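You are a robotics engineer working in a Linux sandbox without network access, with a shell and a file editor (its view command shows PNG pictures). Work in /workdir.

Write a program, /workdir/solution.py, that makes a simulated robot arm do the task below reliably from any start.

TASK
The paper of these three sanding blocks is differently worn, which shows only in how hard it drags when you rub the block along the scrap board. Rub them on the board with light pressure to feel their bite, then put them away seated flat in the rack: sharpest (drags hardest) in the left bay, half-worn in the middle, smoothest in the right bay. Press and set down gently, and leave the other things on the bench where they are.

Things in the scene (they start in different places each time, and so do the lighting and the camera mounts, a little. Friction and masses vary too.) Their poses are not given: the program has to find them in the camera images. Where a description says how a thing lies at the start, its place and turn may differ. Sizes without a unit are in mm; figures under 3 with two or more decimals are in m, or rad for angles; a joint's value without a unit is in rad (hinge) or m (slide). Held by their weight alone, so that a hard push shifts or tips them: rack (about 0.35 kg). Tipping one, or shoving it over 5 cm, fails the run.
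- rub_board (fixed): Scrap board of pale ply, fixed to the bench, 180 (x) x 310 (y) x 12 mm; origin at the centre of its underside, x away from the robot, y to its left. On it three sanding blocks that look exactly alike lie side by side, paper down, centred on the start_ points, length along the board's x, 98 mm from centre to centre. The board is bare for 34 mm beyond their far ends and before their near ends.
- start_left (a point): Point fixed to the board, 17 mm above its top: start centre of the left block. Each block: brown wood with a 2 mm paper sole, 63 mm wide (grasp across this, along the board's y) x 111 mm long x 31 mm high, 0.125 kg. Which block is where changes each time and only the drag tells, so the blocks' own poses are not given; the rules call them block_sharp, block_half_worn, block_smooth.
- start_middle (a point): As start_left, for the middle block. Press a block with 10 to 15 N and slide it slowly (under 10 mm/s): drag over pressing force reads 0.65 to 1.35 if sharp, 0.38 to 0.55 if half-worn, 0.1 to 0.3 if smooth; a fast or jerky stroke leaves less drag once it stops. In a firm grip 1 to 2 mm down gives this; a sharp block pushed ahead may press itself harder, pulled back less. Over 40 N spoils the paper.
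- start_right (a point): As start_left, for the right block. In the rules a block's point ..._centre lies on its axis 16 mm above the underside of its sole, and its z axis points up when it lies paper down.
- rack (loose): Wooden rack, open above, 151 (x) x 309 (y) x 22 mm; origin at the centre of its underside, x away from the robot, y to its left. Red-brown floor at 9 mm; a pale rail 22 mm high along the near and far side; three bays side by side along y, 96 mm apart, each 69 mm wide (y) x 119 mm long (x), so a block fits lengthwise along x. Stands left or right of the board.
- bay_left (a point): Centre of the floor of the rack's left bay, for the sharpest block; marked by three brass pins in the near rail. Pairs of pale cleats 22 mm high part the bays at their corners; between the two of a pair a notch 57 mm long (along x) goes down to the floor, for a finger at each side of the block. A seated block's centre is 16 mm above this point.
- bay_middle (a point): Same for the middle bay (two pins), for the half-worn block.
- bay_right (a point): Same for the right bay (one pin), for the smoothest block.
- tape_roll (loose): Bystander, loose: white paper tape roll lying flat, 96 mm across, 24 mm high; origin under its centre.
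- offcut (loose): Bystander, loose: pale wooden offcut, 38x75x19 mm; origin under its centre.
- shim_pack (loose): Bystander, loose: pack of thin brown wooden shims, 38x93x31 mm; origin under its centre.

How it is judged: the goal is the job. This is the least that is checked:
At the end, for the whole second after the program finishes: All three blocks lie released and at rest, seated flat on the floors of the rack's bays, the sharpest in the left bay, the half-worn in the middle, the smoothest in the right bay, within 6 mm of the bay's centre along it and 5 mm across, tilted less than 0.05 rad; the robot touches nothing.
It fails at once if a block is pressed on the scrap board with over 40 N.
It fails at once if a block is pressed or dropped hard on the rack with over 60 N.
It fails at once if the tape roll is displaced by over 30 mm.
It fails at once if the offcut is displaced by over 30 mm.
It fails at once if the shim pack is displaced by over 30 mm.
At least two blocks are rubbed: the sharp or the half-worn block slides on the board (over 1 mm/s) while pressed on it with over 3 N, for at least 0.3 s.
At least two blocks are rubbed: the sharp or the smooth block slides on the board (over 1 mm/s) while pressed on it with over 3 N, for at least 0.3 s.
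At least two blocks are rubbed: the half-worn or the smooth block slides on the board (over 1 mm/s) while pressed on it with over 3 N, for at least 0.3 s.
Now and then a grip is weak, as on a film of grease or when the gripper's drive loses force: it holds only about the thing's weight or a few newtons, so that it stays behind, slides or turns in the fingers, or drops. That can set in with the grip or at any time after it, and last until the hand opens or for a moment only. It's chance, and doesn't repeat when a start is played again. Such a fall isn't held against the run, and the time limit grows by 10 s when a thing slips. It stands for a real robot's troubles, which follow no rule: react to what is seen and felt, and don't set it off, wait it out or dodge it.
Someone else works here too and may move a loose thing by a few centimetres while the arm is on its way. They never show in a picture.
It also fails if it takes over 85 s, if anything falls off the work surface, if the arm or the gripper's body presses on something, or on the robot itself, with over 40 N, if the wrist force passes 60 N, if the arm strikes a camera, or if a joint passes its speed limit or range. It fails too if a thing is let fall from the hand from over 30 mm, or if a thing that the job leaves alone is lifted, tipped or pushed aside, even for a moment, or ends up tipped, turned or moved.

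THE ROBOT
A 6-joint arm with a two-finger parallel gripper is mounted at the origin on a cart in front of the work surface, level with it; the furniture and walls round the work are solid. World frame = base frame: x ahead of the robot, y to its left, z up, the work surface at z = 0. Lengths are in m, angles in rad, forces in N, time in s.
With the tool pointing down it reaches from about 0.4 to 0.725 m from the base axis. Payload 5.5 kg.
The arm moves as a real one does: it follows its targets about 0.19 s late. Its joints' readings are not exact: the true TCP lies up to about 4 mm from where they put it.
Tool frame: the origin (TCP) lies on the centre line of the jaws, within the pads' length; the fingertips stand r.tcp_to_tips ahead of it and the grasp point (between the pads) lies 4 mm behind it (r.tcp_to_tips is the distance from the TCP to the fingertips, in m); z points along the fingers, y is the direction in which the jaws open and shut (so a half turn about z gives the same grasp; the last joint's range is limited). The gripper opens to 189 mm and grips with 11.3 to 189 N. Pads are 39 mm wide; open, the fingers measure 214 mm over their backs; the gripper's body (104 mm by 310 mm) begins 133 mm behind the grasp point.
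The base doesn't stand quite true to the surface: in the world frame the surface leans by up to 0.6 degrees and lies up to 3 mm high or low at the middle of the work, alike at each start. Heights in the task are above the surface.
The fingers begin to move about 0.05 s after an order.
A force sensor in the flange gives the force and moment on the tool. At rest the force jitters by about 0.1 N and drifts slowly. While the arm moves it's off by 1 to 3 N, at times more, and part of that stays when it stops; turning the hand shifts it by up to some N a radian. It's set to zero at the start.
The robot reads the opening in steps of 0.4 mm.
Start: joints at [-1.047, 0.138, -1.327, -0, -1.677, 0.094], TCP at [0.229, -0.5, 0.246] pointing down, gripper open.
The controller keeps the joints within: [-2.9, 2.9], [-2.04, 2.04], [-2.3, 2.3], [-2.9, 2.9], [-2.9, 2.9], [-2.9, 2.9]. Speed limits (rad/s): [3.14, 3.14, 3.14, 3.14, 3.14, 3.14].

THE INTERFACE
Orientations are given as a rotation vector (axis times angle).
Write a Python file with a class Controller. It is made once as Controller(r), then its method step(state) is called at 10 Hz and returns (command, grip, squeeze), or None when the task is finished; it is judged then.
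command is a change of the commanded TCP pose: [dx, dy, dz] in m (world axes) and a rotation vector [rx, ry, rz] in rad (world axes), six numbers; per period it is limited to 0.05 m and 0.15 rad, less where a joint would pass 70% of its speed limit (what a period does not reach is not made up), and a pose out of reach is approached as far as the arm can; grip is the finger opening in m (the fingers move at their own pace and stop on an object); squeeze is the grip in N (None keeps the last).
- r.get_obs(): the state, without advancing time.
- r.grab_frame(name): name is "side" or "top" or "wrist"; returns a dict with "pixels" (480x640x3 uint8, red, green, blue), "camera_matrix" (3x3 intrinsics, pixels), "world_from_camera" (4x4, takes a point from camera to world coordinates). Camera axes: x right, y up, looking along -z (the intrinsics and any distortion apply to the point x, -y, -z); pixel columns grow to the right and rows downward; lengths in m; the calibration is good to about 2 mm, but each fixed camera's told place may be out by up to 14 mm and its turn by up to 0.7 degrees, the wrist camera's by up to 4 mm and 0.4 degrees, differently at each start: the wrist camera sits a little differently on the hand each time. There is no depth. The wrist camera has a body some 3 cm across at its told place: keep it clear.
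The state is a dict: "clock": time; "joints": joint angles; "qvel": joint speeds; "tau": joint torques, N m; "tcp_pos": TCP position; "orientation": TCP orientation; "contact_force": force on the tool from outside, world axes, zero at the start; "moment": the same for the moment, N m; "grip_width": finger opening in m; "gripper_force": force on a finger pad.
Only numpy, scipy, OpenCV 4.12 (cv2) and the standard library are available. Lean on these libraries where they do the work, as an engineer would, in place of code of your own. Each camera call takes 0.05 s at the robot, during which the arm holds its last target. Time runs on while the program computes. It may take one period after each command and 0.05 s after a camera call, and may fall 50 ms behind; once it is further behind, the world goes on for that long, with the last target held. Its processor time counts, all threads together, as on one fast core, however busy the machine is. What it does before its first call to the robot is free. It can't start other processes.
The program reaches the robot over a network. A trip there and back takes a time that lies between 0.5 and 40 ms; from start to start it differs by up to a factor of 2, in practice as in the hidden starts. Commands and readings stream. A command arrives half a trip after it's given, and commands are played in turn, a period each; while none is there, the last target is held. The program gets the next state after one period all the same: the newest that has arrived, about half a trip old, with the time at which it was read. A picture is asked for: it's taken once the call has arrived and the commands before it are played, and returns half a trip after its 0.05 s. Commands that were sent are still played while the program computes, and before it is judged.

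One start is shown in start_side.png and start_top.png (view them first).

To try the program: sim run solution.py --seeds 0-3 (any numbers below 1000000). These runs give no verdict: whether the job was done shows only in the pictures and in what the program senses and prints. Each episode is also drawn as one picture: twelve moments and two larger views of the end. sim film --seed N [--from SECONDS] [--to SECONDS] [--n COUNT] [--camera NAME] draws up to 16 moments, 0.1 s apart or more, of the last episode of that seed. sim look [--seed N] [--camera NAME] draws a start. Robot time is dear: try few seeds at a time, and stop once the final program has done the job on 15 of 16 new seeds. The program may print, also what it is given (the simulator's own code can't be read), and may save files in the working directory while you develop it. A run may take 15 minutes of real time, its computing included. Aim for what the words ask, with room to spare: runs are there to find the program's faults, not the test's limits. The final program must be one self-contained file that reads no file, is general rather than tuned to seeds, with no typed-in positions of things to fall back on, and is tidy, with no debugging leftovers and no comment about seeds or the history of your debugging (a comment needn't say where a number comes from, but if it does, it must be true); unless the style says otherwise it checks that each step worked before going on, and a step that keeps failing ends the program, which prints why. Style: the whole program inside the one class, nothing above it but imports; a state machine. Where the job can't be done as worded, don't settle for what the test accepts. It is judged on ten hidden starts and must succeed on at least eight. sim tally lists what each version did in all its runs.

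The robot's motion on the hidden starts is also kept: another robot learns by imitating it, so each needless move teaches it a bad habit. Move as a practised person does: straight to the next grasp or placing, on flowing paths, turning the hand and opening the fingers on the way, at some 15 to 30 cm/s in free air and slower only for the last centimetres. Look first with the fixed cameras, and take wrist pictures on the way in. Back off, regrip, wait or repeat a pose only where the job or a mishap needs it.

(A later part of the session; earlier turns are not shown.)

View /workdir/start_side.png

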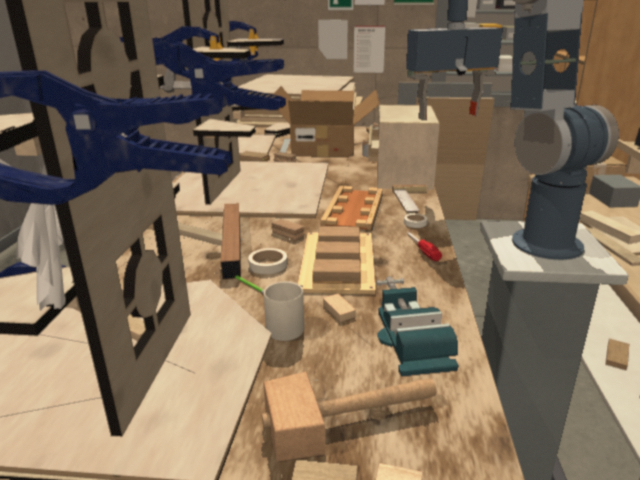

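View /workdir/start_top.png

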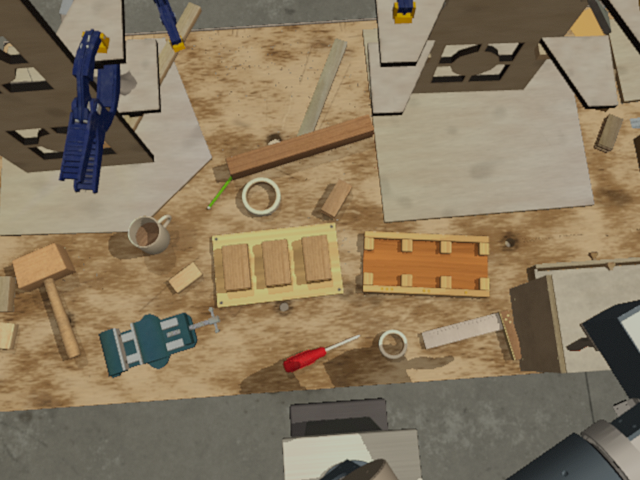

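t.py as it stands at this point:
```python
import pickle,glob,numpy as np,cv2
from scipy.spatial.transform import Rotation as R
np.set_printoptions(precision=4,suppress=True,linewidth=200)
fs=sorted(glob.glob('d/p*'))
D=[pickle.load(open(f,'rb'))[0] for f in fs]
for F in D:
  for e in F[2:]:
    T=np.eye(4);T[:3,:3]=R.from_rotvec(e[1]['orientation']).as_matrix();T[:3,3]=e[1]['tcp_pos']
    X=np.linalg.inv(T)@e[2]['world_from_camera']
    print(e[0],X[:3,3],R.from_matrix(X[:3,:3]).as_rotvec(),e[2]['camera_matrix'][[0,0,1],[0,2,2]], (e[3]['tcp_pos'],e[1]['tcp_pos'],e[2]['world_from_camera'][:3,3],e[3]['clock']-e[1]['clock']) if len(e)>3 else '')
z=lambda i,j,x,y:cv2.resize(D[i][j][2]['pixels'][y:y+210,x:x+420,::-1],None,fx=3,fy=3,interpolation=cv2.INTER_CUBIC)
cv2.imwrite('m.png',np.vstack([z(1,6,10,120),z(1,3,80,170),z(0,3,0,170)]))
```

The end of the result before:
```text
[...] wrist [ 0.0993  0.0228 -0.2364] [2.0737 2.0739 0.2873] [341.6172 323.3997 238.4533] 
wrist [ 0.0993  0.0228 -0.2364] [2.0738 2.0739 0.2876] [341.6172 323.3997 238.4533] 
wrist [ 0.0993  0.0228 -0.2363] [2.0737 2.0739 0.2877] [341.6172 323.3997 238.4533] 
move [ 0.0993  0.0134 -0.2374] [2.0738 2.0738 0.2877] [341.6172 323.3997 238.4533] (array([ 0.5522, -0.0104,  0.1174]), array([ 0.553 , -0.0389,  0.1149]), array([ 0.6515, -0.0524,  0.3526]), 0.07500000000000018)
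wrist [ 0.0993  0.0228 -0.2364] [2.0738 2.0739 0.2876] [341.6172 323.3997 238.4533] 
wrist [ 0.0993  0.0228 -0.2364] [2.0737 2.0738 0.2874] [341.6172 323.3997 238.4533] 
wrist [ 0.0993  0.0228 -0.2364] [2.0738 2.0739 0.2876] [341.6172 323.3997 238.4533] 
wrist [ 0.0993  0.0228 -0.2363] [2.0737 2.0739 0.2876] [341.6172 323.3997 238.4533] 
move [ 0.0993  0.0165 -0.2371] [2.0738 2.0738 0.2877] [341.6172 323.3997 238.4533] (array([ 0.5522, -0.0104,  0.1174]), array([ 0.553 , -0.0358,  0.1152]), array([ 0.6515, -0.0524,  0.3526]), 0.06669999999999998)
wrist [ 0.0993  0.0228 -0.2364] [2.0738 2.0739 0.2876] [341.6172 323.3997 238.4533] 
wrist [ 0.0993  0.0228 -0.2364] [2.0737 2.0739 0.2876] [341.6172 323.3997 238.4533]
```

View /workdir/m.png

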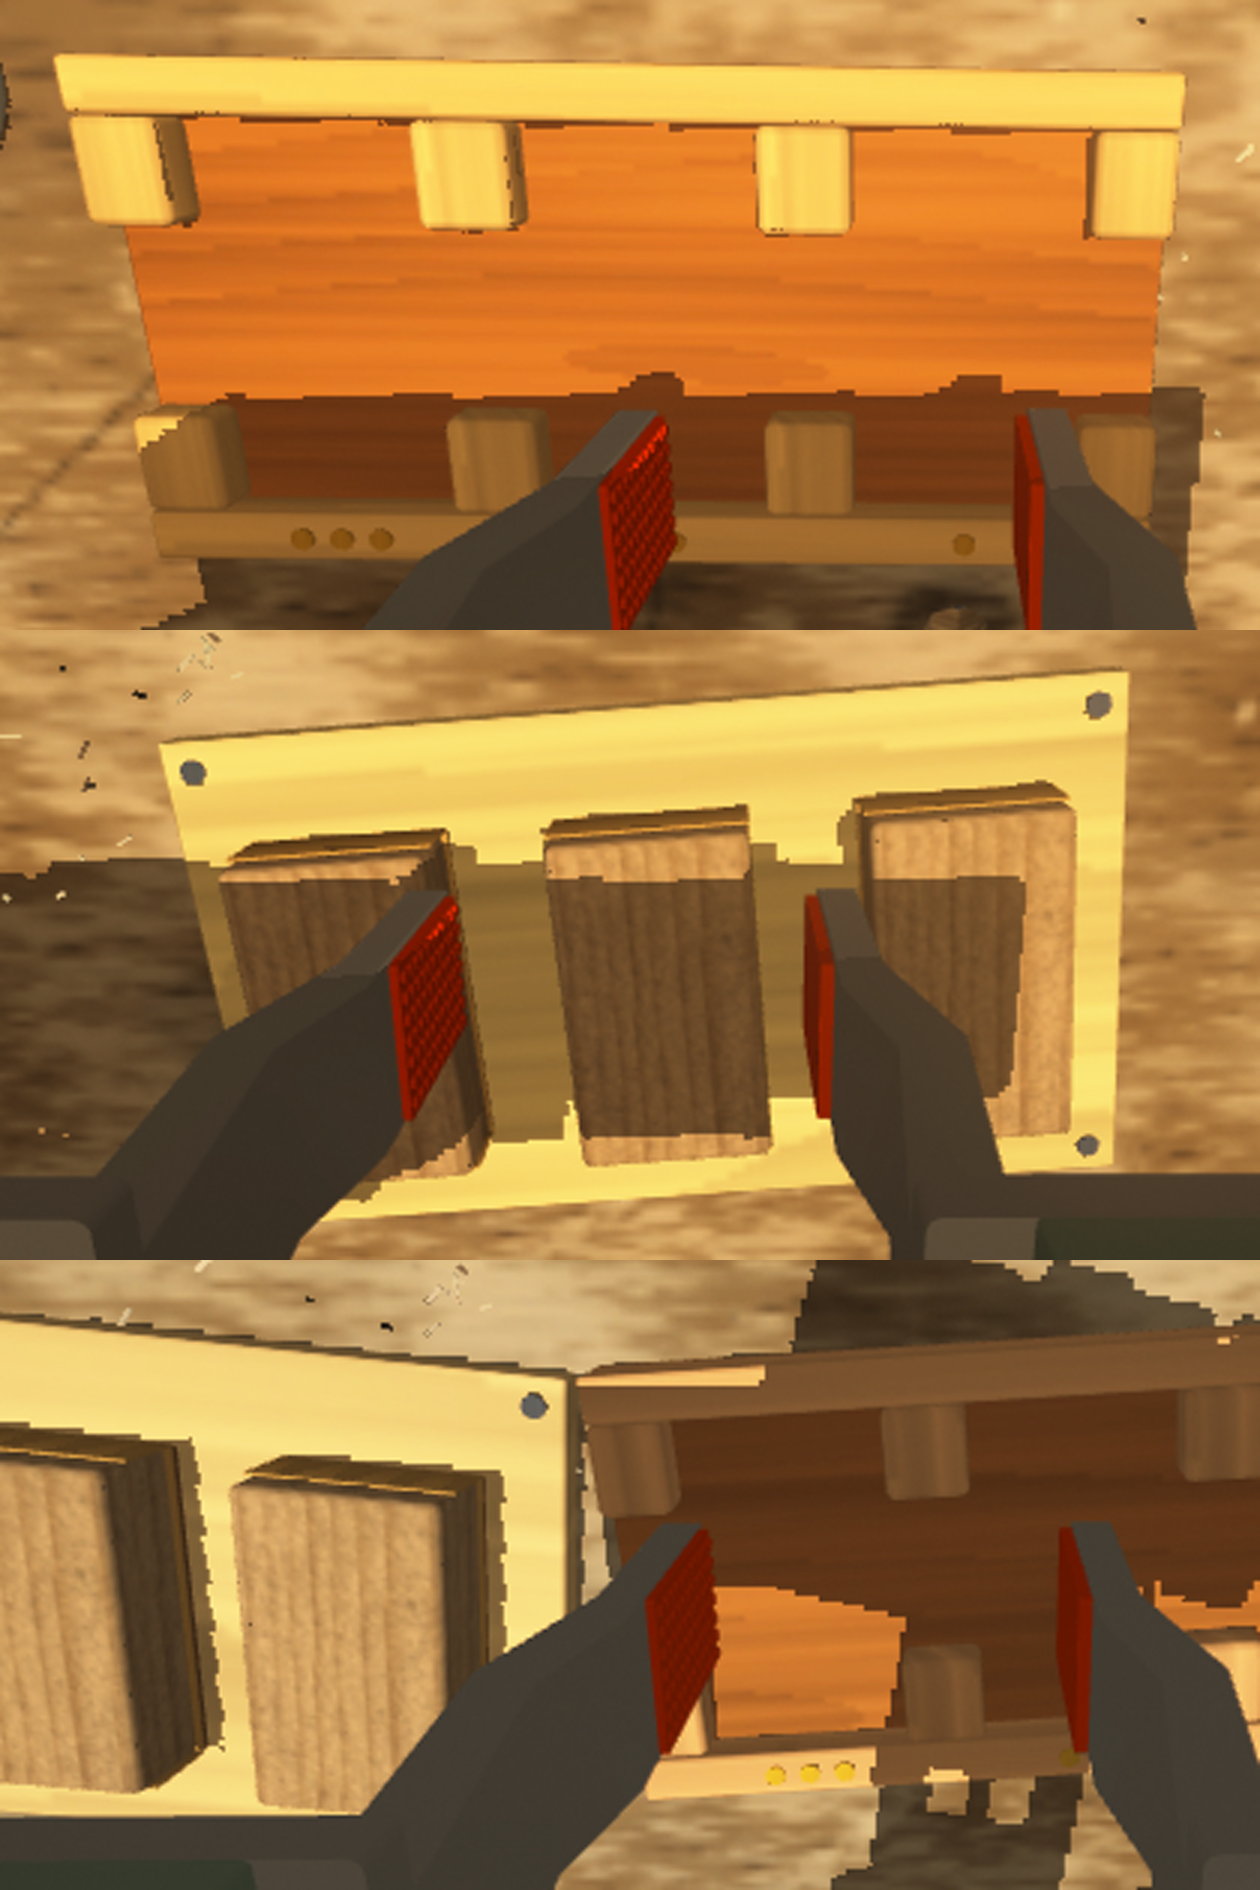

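```bash
cd /workdir; cat > t.py <<'E'
import pickle,glob,numpy as np,cv2
fs=sorted(glob.glob('d/p*'))
D=[pickle.load(open(f,'rb'))[0] for f in fs]
rows=[]
for i,j in [(0,3),(0,6),(1,3),(2,3),(2,6),(3,3),(4,6),(4,4)]:
    p=D[i][j][2]['pixels'][130:390,60:580]
    L=np.log(p.astype('f4')+4)
    n=lambda a:cv2.cvtColor(np.clip((a-np.percentile(a,2))/(np.percentile(a,90)-np.percentile(a,2))*220,0,255).astype('u1'),cv2.COLOR_GRAY2BGR)
    h=cv2.cvtColor(p.astype('f4'),cv2.COLOR_RGB2HSV)[...,0]
    rows.append(np.hstack([p[...,::-1],n(L[...,0]-L[...,1]),n(-np.clip(h,10,70))]))
cv2.imwrite('m.png',np.vstack(rows))
E
python3 t.py
```

View /workdir/m.png

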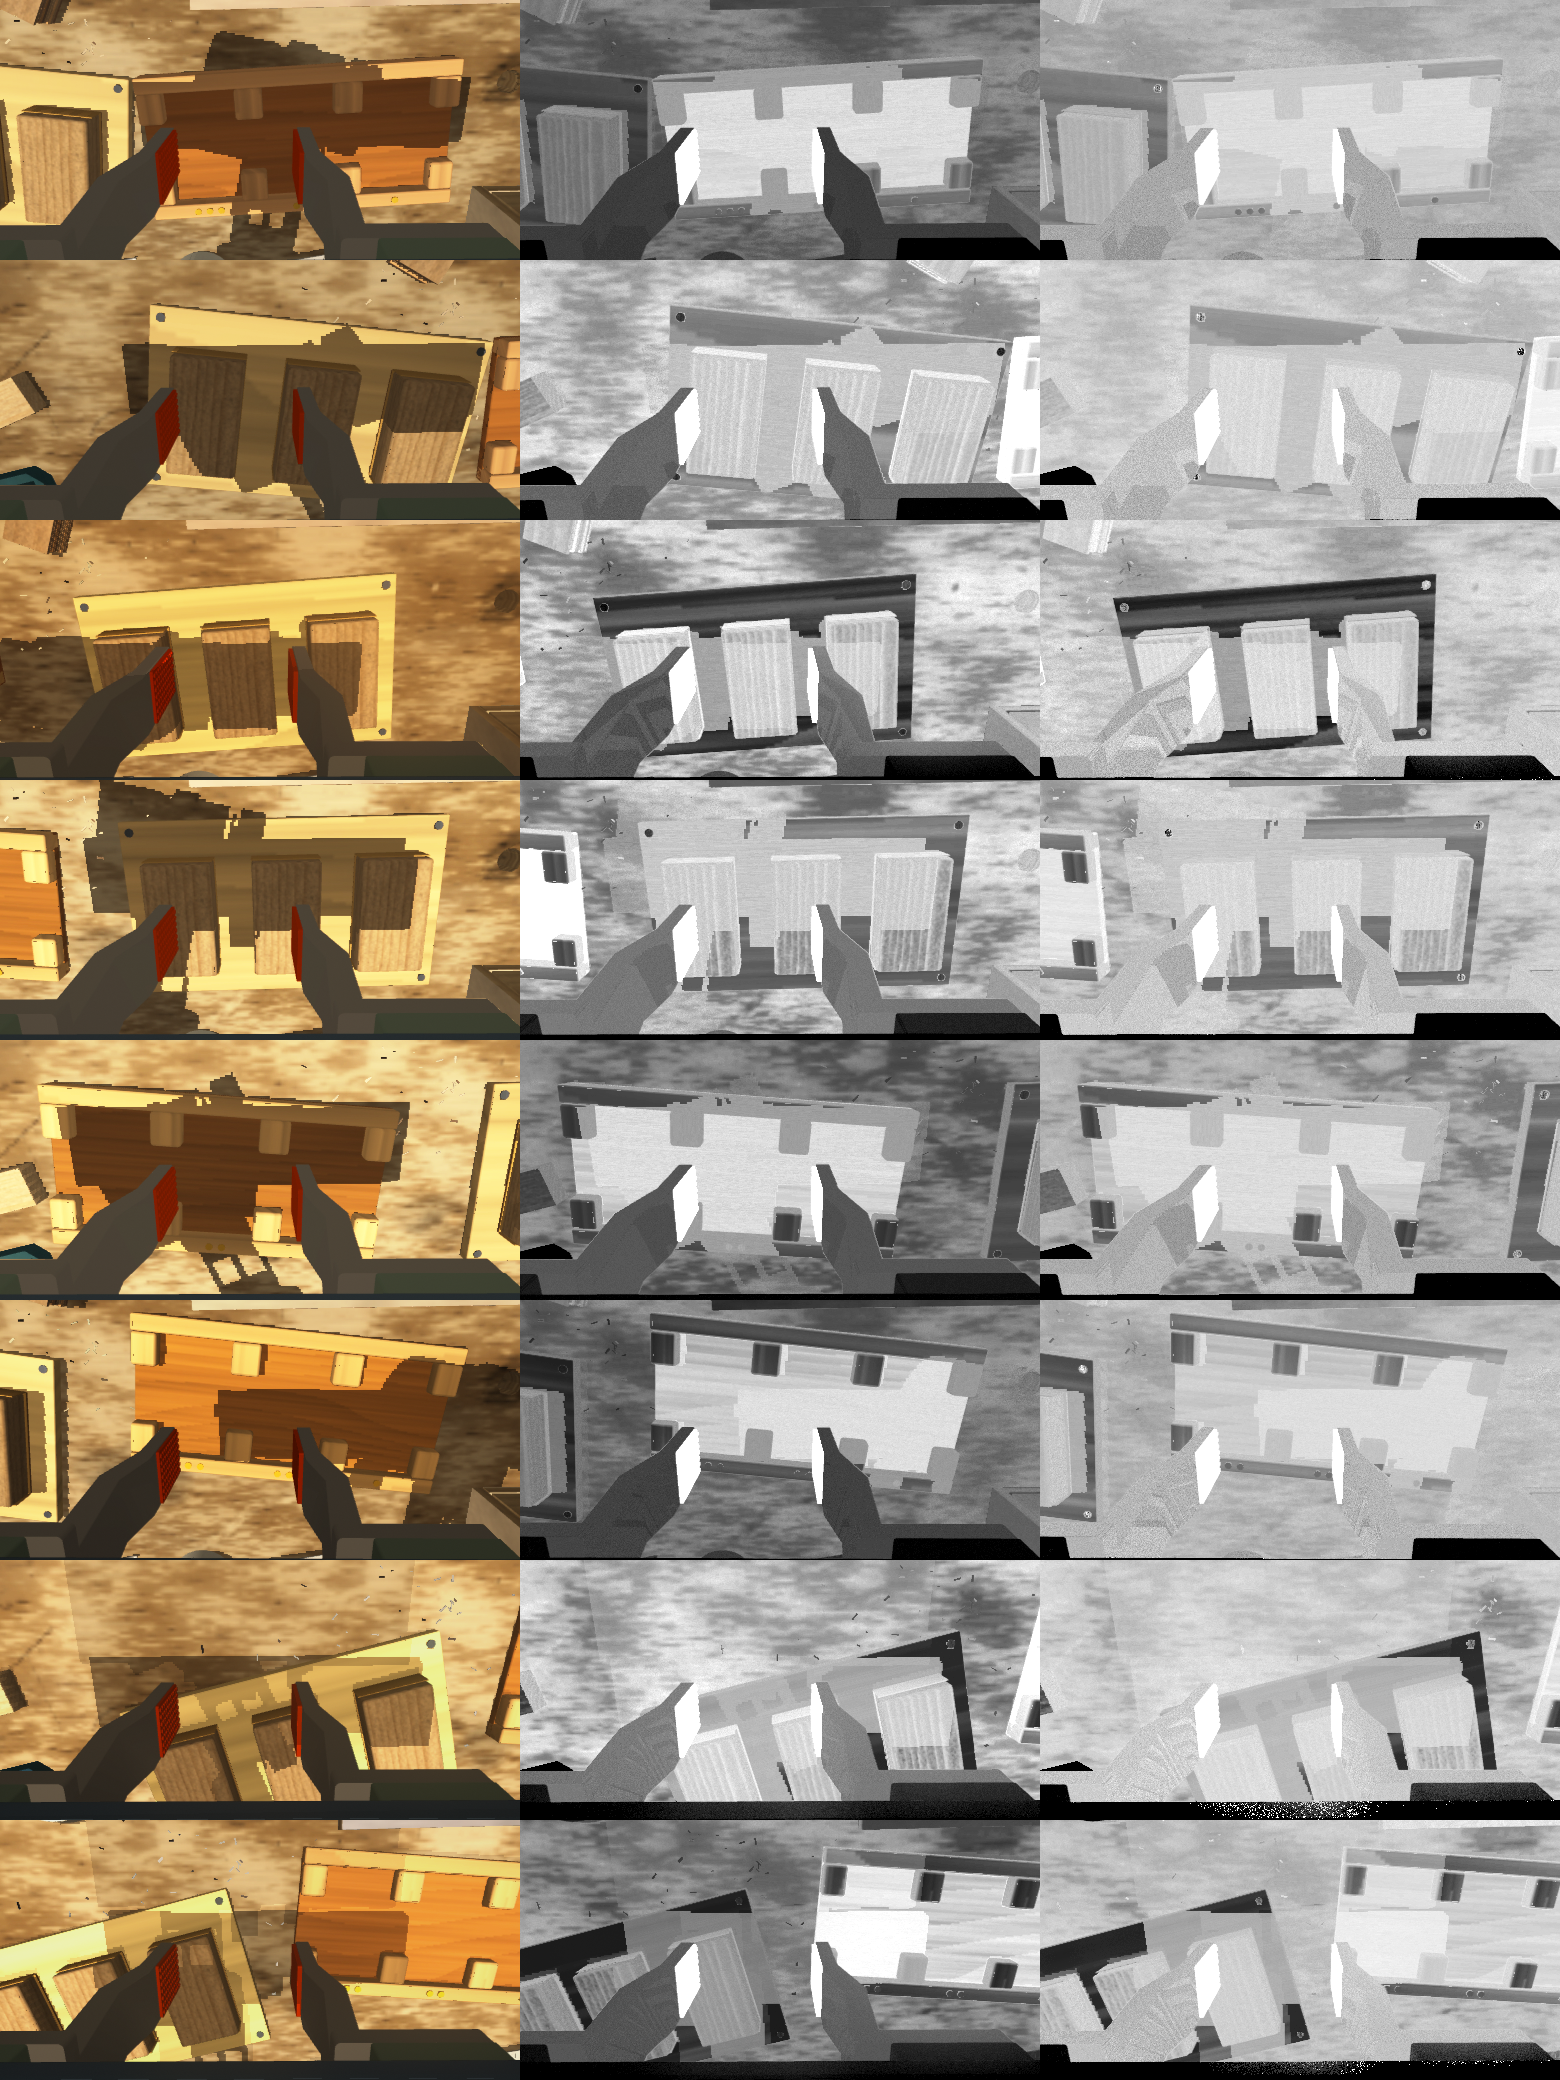

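```bash
cd /workdir; cat > t.py <<'E'
import pickle,glob,numpy as np,cv2
from scipy.spatial.transform import Rotation as R
np.set_printoptions(precision=4,suppress=True,linewidth=200)
fs=sorted(glob.glob('d/p*'))
D=[pickle.load(open(f,'rb'))[0] for f in fs]
def ray(f,u,v):
    K=f['camera_matrix'];T=f['world_from_camera']
    return T[:3,3],T[:3,:3]@np.array([(u-K[0,2])/K[0,0],-(v-K[1,2])/K[1,1],-1])
def at(f,u,v,z):
    c,d=ray(f,u,v);return (c+d*(z-c[2])/d[2]).round(3)
print(at(D[0][2][2],484,263,0),at(D[0][2][2],477,320,0))
o,F=pickle.load(open(sorted(glob.glob('d/s*'))[0],'rb'))
for z in(.18,.2,.22,.24):print(z,at(F['wrist'],217,336,z),at(F['top'],549,277,z),at(F['top'],563,372,z),at(F['side'],380,131,z),at(F['side'],438,131,z))
# finger geometry in the tool frame
f=dict(D[1][6][2]);st=D[1][6][1]
T=np.eye(4);T[:3,:3]=R.from_rotvec(st['orientation']).as_matrix();T[:3,3]=st['tcp_pos']
f['world_from_camera']=np.linalg.inv(T)@f['world_from_camera']
def atx(u,v,x):
    c,d=ray(f,u,v);return (c+d*(x-c[0])/d[0]).round(4)
for p in [(668,418),(655,412),(618,412),(600,485),(612,485),(580,475),(420,560),(1015,417),(1030,412),(1062,410),(1028,485),(1043,485),(1090,490),(1178,555)]:
    print(p,atx(10+p[0]/3-.33,120+p[1]/3-.33,.0195))
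rows=[]
for i,j in [(0,3),(0,6),(2,3),(2,6),(4,6)]:
    p=D[i][j][2]['pixels'][130:390,60:580]
    n=lambda a:cv2.cvtColor(np.clip((a-np.percentile(a,2))/(np.percentile(a,90)-np.percentile(a,2))*220,0,255).astype('u1'),cv2.COLOR_GRAY2BGR)
    r=[]
    for k in(150,178,200):
        v=np.arange(256.);lut=np.log(4+np.where(v<k,v,k+(256-k)*np.arctanh(np.clip((v-k)/(256-k),0,.97)))).astype('f4')
        L=lut[p]; r.append(n(L[...,0]-L[...,1]))
    rows.append(np.hstack(r))
cv2.imwrite('m.png',np.vstack(rows))
E
python3 t.py
```

View /workdir/m.png

```text
[ 0.464 -0.421  0.   ] [ 0.374 -0.422  0.   ]
0.18 [ 0.269 -0.385  0.18 ] [ 0.497 -0.416  0.18 ] [ 0.299 -0.427  0.18 ] [ 0.464 -0.583  0.18 ] [ 0.254 -0.593  0.18 ]
0.2 [ 0.267 -0.399  0.2  ] [ 0.494 -0.408  0.2  ] [ 0.299 -0.419  0.2  ] [ 0.464 -0.491  0.2  ] [ 0.264 -0.501  0.2  ]
0.22 [ 0.266 -0.413  0.22 ] [ 0.492 -0.4    0.22 ] [ 0.3  -0.41  0.22] [ 0.463 -0.4    0.22 ] [ 0.274 -0.409  0.22 ]
0.24 [ 0.265 -0.428  0.24 ] [ 0.489 -0.392  0.24 ] [ 0.3   -0.402  0.24 ] [ 0.463 -0.308  0.24 ] [ 0.284 -0.316  0.24 ]
(668, 418) [ 0.0195 -0.0415 -0.0076]
(655, 412) [ 0.0195 -0.0457 -0.0032]
(618, 412) [ 0.0195 -0.0546 -0.0032]
(600, 485) [ 0.0195 -0.0446 -0.0478]
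(612, 485) [ 0.0195 -0.0423 -0.0478]
(580, 475) [ 0.0195 -0.0503 -0.0426]
(420, 560) [ 0.0195 -0.0646 -0.0799]
(1015, 417) [ 0.0195  0.0405 -0.0069]
(1030, 412) [ 0.0195  0.0444 -0.0032]
(1062, 410) [ 0.0195  0.0522 -0.0017]
(1028, 485) [ 0.0195  0.0402 -0.0478]
(1043, 485) [ 0.0195  0.0432 -0.0479]
(1090, 490) [ 0.0195  0.0522 -0.0503]
(1178, 555) [ 0.0195  0.0632 -0.0781]
```

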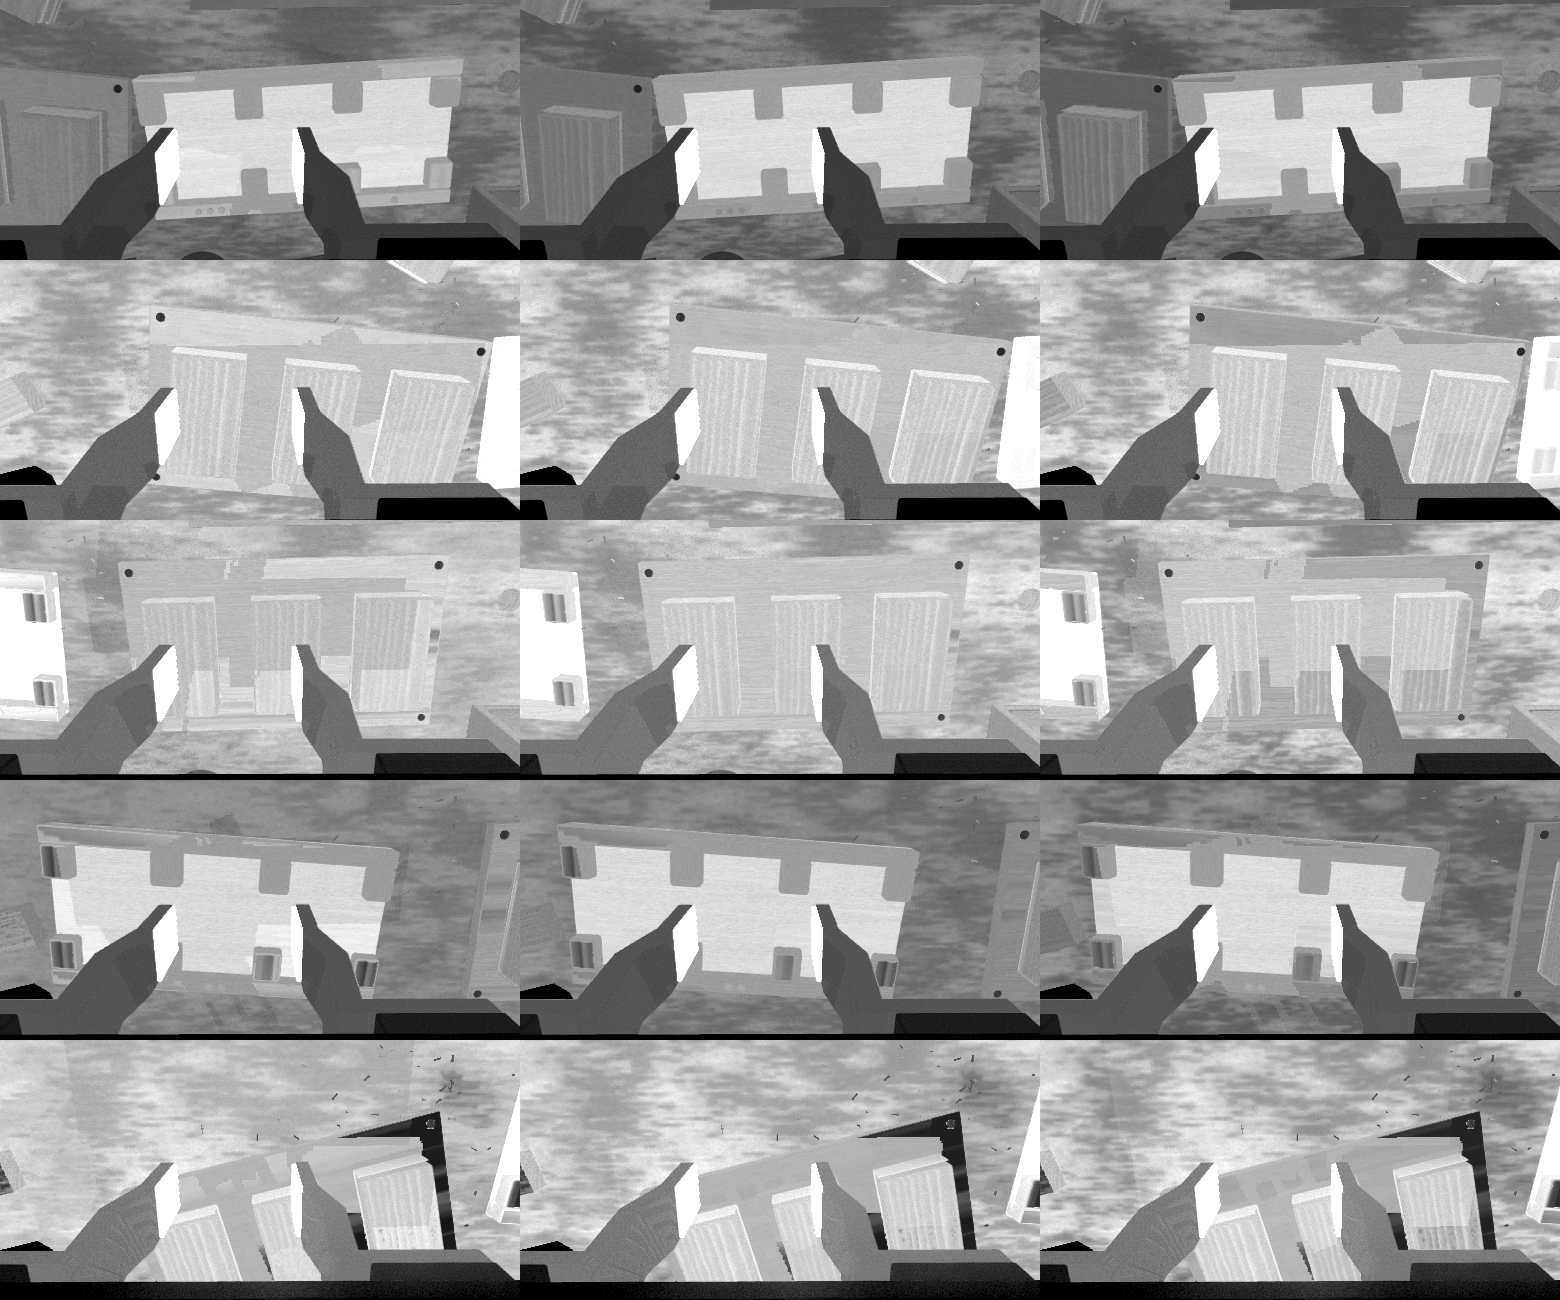

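```bash
cd /workdir; rm d/s*; cat > probe0.py <<'E'
import pickle, time
class Controller:
    def __init__(s,r):
        o=r.get_obs()
        F={n:r.grab_frame(n) for n in('top','wrist')}
        pickle.dump((o,F),open(f'/workdir/d/s{time.time():.3f}.pkl','wb'))
    def step(s,st): return None
E
sim run probe0.py --seeds 0-19 | tail -3
cat > t.py <<'E'
import pickle,glob,numpy as np,cv2
D=[pickle.load(open(f,'rb'))[1] for f in sorted(glob.glob('d/s*'))]
I=[F['top']['pixels'][160:380,130:560,::-1] for F in D]
cv2.imwrite('m.png',np.vstack([np.hstack(I[i:i+4]) for i in range(0,20,4)]))
E
python3 t.py
```

View /workdir/m.png

```text
seed 19: ran (1.44 s)
  peaks (forces smoothed over 0.04 s; joint_speed as a share of its limit): {'wrist_N': 0.06, 'joint_speed': 0.0}
20 run
```

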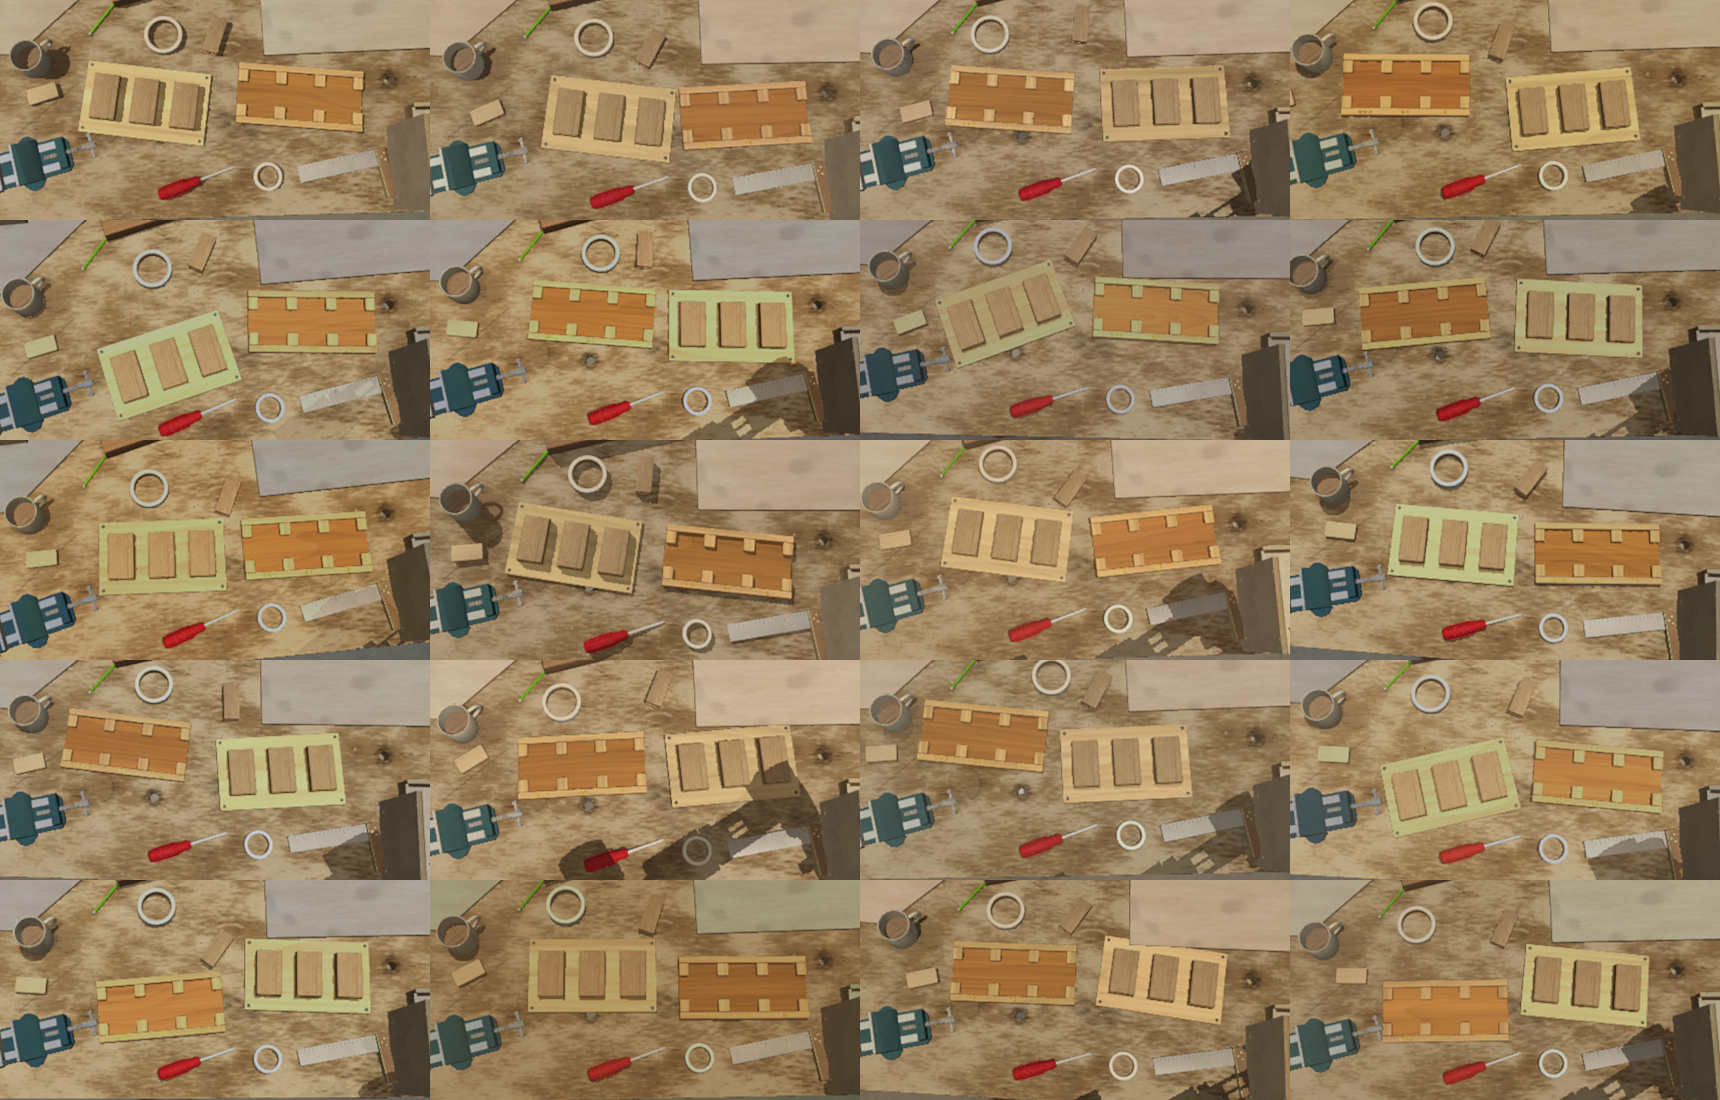

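```bash
cd /workdir; cat > vis.py <<'E'
import cv2
import numpy as np
from scipy.spatial.transform import Rotation


class Controller:
    BLOCK = np.array([0.111, 0.063, 0.031])
    BOARD = np.array([0.180, 0.310, 0.012])
    BLOCK_PITCH = 0.098
    BAY_PITCH = 0.096
    FLOOR = 0.009
    RAIL = 0.022

    # ------------------------------------------------------------------ geometry

    @staticmethod
    def _pose(x=0.0, y=0.0, z=0.0, yaw=0.0):
        c, s = np.cos(yaw), np.sin(yaw)
        return np.array([[c, -s, 0, x], [s, c, 0, y], [0, 0, 1, z], [0, 0, 0, 1.0]])

    @staticmethod
    def _yaw(pose):
        return np.arctan2(pose[1, 0], pose[0, 0])

    @staticmethod
    def _apply(pose, points):
        return points @ pose[:3, :3].T + pose[:3, 3]

    @staticmethod
    def _corners(xs, ys, zs):
        return np.array([(x, y, z) for x in xs for y in ys for z in zs])

    @staticmethod
    def _wall(a, b, low, high, crease=False):
        """Samples along an upright face from a to b that looks to the right of that line.

        Each row: x, y, face normal (2), height of its foot and of its top, and whether
        the top edge shows even when the camera sees the face."""
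        a, b = np.array(a), np.array(b)
        length = np.linalg.norm(b - a)
        along = (b - a) / length
        steps = np.linspace(0.005, length - 0.005, max(2, int(length / 0.005)))
        return np.array([[*(a + along * s), along[1], -along[0], low, high, crease] for s in steps])

    def _box(self, size, x=0.0, y=0.0, z=0.0):
        ring = np.array([(1, -1), (1, 1), (-1, 1), (-1, -1), (1, -1)]) * size[:2] / 2 + (x, y)
        return np.vstack([self._wall(a, b, z, z + size[2], True) for a, b in zip(ring, ring[1:])])

    def _build_models(self):
        block = self._box(self.BLOCK)
        board = [self._box(self.BOARD)]
        board += [self._box(self.BLOCK, y=k * self.BLOCK_PITCH, z=self.BOARD[2]) for k in (-1, 0, 1)]
        # The far half of the rack: the rim of its floor, winding round the cleats, and the outside.
        rim = [(0.0285, 0.1545)]
        for y in (self.BAY_PITCH, 0.0, -self.BAY_PITCH):
            rim += [(0.0285, y + 0.0345), (0.0595, y + 0.0345), (0.0595, y - 0.0345), (0.0285, y - 0.0345)]
        rim.append((0.0285, -0.1545))
        half = [self._wall(a, b, self.FLOOR, self.RAIL) for a, b in zip(rim, rim[1:])]
        half.append(self._wall((0.0755, -0.1545), (0.0755, 0.1545), 0.0, self.RAIL))
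        half.append(self._wall((0.0285, 0.1545), (-0.0285, 0.1545), 0.0, self.FLOOR))
        half = np.vstack(half)
        rack = np.vstack([half, half * (-1, -1, -1, -1, 1, 1, 1)])
        # The gains turn a step in (log red/green, log blue/green, log green) into edge strength.
        wood, paint = np.float32([30, 15, 7]), np.float32([12, 0, 0])
        self.block_model = block, wood
        self.board_model = np.vstack(board), wood
        self.rack_model = rack, paint
        # The cameras compress highlights; undoing that keeps colour ratios the same in shadow.
        level = np.arange(256.0)
        linear = np.where(level < 178, level, 178 + 78 * np.arctanh(np.clip((level - 178) / 78, 0, 0.97)))
        self.log_table = np.log(linear + 4).astype(np.float32)

    # -------------------------------------------------------------------- vision

    def _view(self, frame):
        logs = cv2.LUT(frame["pixels"], self.log_table)
        image = cv2.transform(logs, np.float32([[1, -1, 0], [0, -1, 1], [0, 1, 0]]))
        camera = frame["world_from_camera"] @ np.diag([1.0, -1, -1, 1])
        return {"image": cv2.GaussianBlur(image, (0, 0), 0.7), "K": frame["camera_matrix"], "camera": camera,
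                "clear": np.ones(image.shape[:2], np.uint8)}

    def _project(self, view, points):
        rays = self._apply(np.linalg.inv(view["camera"]), points) @ view["K"].T
        return rays[:, :2] / np.maximum(rays[:, 2:], 1e-3)

    def _hide(self, view, points, margin=4):
        """The view with the image of a convex body blanked out."""
        clear = view["clear"].copy()
        hull = cv2.convexHull(self._project(view, points).round().astype(np.int32))
        cv2.fillConvexPoly(clear, hull, 0)
        cv2.polylines(clear, [hull], True, 0, 2 * margin)
        return {**view, "clear": clear}

    def _edges(self, view, walls, pose):
        """Points and directions, in the thing's frame, of the edges that the camera can see."""
        eye = self._apply(np.linalg.inv(pose), view["camera"][:3, 3])
        facing = np.sum((eye[:2] - walls[:, :2]) * walls[:, 2:4], axis=1) > 0
        feet, tops = walls[facing], walls[~facing | (walls[:, 6] > 0)]
        points = np.vstack([feet[:, [0, 1, 4]], tops[:, [0, 1, 5]] - (0, 0, 0.0015)])  # tops are rounded
        normals = np.vstack([feet, tops])[:, 2:4]
        return points, np.c_[-normals[:, 1], normals[:, 0], np.zeros(len(points))]

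    def _search(self, view, model, guess, reach, turns, count=1):
        """The best matches of a model's outline within reach of a guess, in a view from above."""
        walls, gains = model
        cell, level = 0.002, guess[2, 3] + walls[:, 5].max()
        size = int(np.hypot(walls[:, 0], walls[:, 1]).max() / cell) + 12
        shift = np.round(np.array(reach) / cell).astype(int)
        origin = guess[:2, 3] - (shift + size) * cell
        plane = np.array([[cell, 0, origin[0]], [0, cell, origin[1]], [0, 0, level], [0, 0, 1]])
        warp = view["K"] @ np.linalg.inv(view["camera"])[:3] @ plane
        shape = tuple(2 * (shift + size) + 1)
        image = cv2.warpPerspective(view["image"], warp, shape, flags=cv2.INTER_LINEAR | cv2.WARP_INVERSE_MAP)
        clear = cv2.warpPerspective(view["clear"], warp, shape, flags=cv2.INTER_NEAREST | cv2.WARP_INVERSE_MAP)
        gx, gy = (cv2.Sobel(image, cv2.CV_32F, *d, scale=0.25) * gains for d in ((1, 0), (0, 1)))
        xx, xy, yy = (np.einsum("ijk,ijk->ij", a, b) for a, b in ((gx, gx), (gx, gy), (gy, gy)))
        weight = cv2.erode(clear, np.ones((3, 3), np.uint8)) / (xx + yy + 1)
        field = cv2.GaussianBlur(cv2.merge([(xx - yy) * weight, 2 * xy * weight]), (0, 0), 0.8)
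        eye, found = view["camera"][:3, 3], []
        for turn in turns:
            pose = self._pose(*guess[:3, 3], self._yaw(guess) + turn)
            points, along = self._edges(view, walls, pose)
            rays = self._apply(pose, points) - eye
            flat = eye[:2] + rays[:, :2] * (level - eye[2]) / rays[:, 2:]
            cols, rows = np.clip(np.round((flat - pose[:2, 3]) / cell).astype(int) + size, 0, 2 * size).T
            angle = 2 * (np.arctan2(along[:, 1], along[:, 0]) + self._yaw(pose))
            template = np.zeros((2 * size + 1, 2 * size + 1, 2), np.float32)
            template[rows, cols] = -np.c_[np.cos(angle), np.sin(angle)]
            scores = cv2.matchTemplate(field, template, cv2.TM_CCORR)
            for _ in range(count):
                _, score, _, spot = cv2.minMaxLoc(scores)
                cv2.circle(scores, spot, 10, 0, -1)
                found.append((score, self._pose(*(np.array(spot) - shift) * cell) @ pose))
        best = []
        for _, pose in sorted(found, key=lambda item: -item[0]):
            if len(best) < count and all(np.linalg.norm(pose[:2, 3] - other[:2, 3]) > 0.012 for other in best):
                best.append(pose)
        return best

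    def _fit(self, view, model, pose, freedom, windows=(5, 3, 2)):
        """Pull a model onto the picture's edges; freedom is the spread allowed in x, y, z, roll, pitch, yaw.

        Returns the pose and the share of the unhidden outline that lies on an edge."""
        walls, gains = model
        points, along = self._edges(view, walls, pose)
        return self._fit_edges(view, points, along, gains, pose, freedom, windows)

    def _fit_edges(self, view, points, along, gains, pose, freedom, windows):
        def moved(change):
            delta = np.eye(4)
            delta[:3, :3], delta[:3, 3] = Rotation.from_rotvec(change[3:]).as_matrix(), change[:3]
            return pose @ delta

        def pixels(change, offset=0.0):
            return self._project(view, self._apply(moved(change), points + offset))

        change, stiffness = np.zeros(6), np.diag(1 / np.maximum(freedom, 1e-6) ** 2)
        for window in windows:
            at = pixels(change)
            tangent = pixels(change, 0.001 * along) - at
            tangent /= np.linalg.norm(tangent, axis=1, keepdims=True)
            normal = tangent[:, ::-1] * (1, -1)
            steps = np.arange(-window - 1.5, window + 2, 0.5)
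            grid = (at[:, None] + steps[:, None] * normal[:, None]).astype(np.float32)
            seen = cv2.remap(view["clear"], at[:, None].astype(np.float32), None, cv2.INTER_NEAREST)[:, 0] > 0
            if seen.sum() < 20:
                return pose, 0.0
            profile = sum(cv2.remap(view["image"], grid + np.float32(k * tangent[:, None]), None, cv2.INTER_LINEAR,
                                    borderMode=cv2.BORDER_REPLICATE) for k in (-2, 0, 2)) / 3
            strength = np.linalg.norm((profile[:, 4:] - profile[:, :-4]) * gains, axis=2)
            left, middle, right, steps = strength[:, :-2], strength[:, 1:-1], strength[:, 2:], steps[3:-3]
            merit = ((middle >= left) & (middle > right)) * middle ** 2 / (middle ** 2 + 1)
            peak = np.arange(len(at)), np.argmax(merit * np.exp(-0.5 * (steps / window) ** 2), axis=1)
            bend = np.maximum(2 * middle - left - right, 1e-6)[peak]
            offset = steps[peak[1]] + np.clip(0.25 * (right - left)[peak] / bend, -0.25, 0.25)
            merit = merit[peak] * seen
            slope = np.stack([np.sum((pixels(change + 1e-4 * e) - at) * normal, axis=1) / 1e-4 for e in np.eye(6)], 1)
            update = np.zeros(6)
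            for scale in (window, window / 2, 0.8, 0.8):
                weight = merit / (1 + ((offset - slope @ update) / scale) ** 2)
                weighted = slope.T * weight / 4
                update = np.linalg.solve(weighted @ slope + stiffness, weighted @ offset - stiffness @ change)
            change += update
        self.dbg = pixels(change), seen, (np.abs(offset - slope @ update) < 1.2) & (merit > 0.25)
        return moved(change), float(np.mean(((np.abs(offset - slope @ update) < 1.2) & (merit > 0.25))[seen]))
E
cat > t.py <<'E'
import pickle,glob,numpy as np,cv2,time
np.set_printoptions(precision=4,suppress=True,linewidth=200)
cv2.setNumThreads(1)
from vis import *
C=Controller();C._build_models()
D=[pickle.load(open(f,'rb')) for f in sorted(glob.glob('d/s*'))]
I=[]
def draw(im,k=1):
    for p,s,g in zip(*C.dbg):
        if s: cv2.circle(im,tuple((p*k+(k-1)/2).round().astype(int)),1 if k>1 else 0,(0,255,0) if g else (0,0,255),-1)
for o,F in D:
    t=time.process_time()
    v=C._view(F['top']);im=F['top']['pixels'][...,::-1].copy();out=[]
    for m in(C.board_model,C.rack_model):
        p=C._search(v,m,C._pose(.56),(.17,.36),np.radians(np.arange(-32,33,4)))[0]
        p,q=C._fit(v,m,p,(.01,.01,0,0,0,.05),(3,2));draw(im)
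        out+=[*p[:2,3],np.degrees(C._yaw(p)),q]
    print(np.array(out),round(time.process_time()-t,2))
    I.append(im[160:380,130:560])
cv2.imwrite('m.png',np.vstack([np.hstack(I[i:i+4]) for i in range(0,20,4)]))
E
OMP_NUM_THREADS=1 python3 t.py
```

View /workdir/m.png

```text
[ 0.553   0.1786 -8.459   0.9947  0.554  -0.2083 -6.3988  0.7909] 0.63
[ 0.5244  0.1016 -7.331   0.9238  0.5282 -0.2294  2.6183  0.8394] 0.67
[ 0.5357 -0.2277  1.1966  0.9917  0.5495  0.1543 -4.6423  0.7091] 0.78
[ 0.4999 -0.1539  3.8183  0.925   0.5664  0.2483 -1.5018  0.7758] 0.76
[ 0.4586  0.1163 13.7613  0.9908  0.5344 -0.2359 -5.0737  0.7485] 0.76
[ 0.528  -0.2135 -3.4526  0.8317  0.5736  0.1275 -6.8063  0.8939] 0.78
[ 0.5555  0.1624 21.3822  0.9336  0.5728 -0.2152 -1.7653  0.8455] 0.76
[ 0.548  -0.2034 -3.5312  0.9683  0.5637  0.1737  4.7836  0.903 ] 0.77
[ 0.5255  0.1228 -3.7243  0.917   0.5169 -0.2341 -2.      0.9606] 0.76
[ 0.5366  0.1757 -7.8805  0.9699  0.508  -0.1987 -4.9466  0.8485] 0.79
[ 0.5538  0.1511 -8.9494  0.928   0.5372 -0.2155  4.3379  0.7333] 0.78
[ 0.5504  0.1416 -0.9676  0.9668  0.5537 -0.2153  3.7855  0.7333] 0.72
[ 0.5305 -0.1635  4.2022  0.9533  0.59    0.2212 -5.8042  0.7788] 0.61
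[ 0.5565 -0.1977  5.3019  0.9617  0.5535  0.1691  3.3256  0.7121] 0.57
[ 0.5373 -0.1066  1.3029  0.9383  0.614   0.2414 -7.1577  0.7667] 0.49
[ 0.4838  0.1409 16.2429  0.8528  0.5296 -0.2156 -2.1263  0.8788] 0.52
[ 0.5472 -0.237  -2.1346  0.96    0.471   0.1297  4.8833  0.8515] 0.55
[ 0.5404  0.1397 -0.8755  0.9167  0.501  -0.2231 -0.9128  0.7636] 0.54
[ 0.5717 -0.1982 -5.8463  0.9333  0.5675  0.1692  0.7319  0.703 ] 0.61
[ 0.5544 -0.189  -5.7904  0.97    0.4895  0.157   0.7896  0.8   ] 0.74
```

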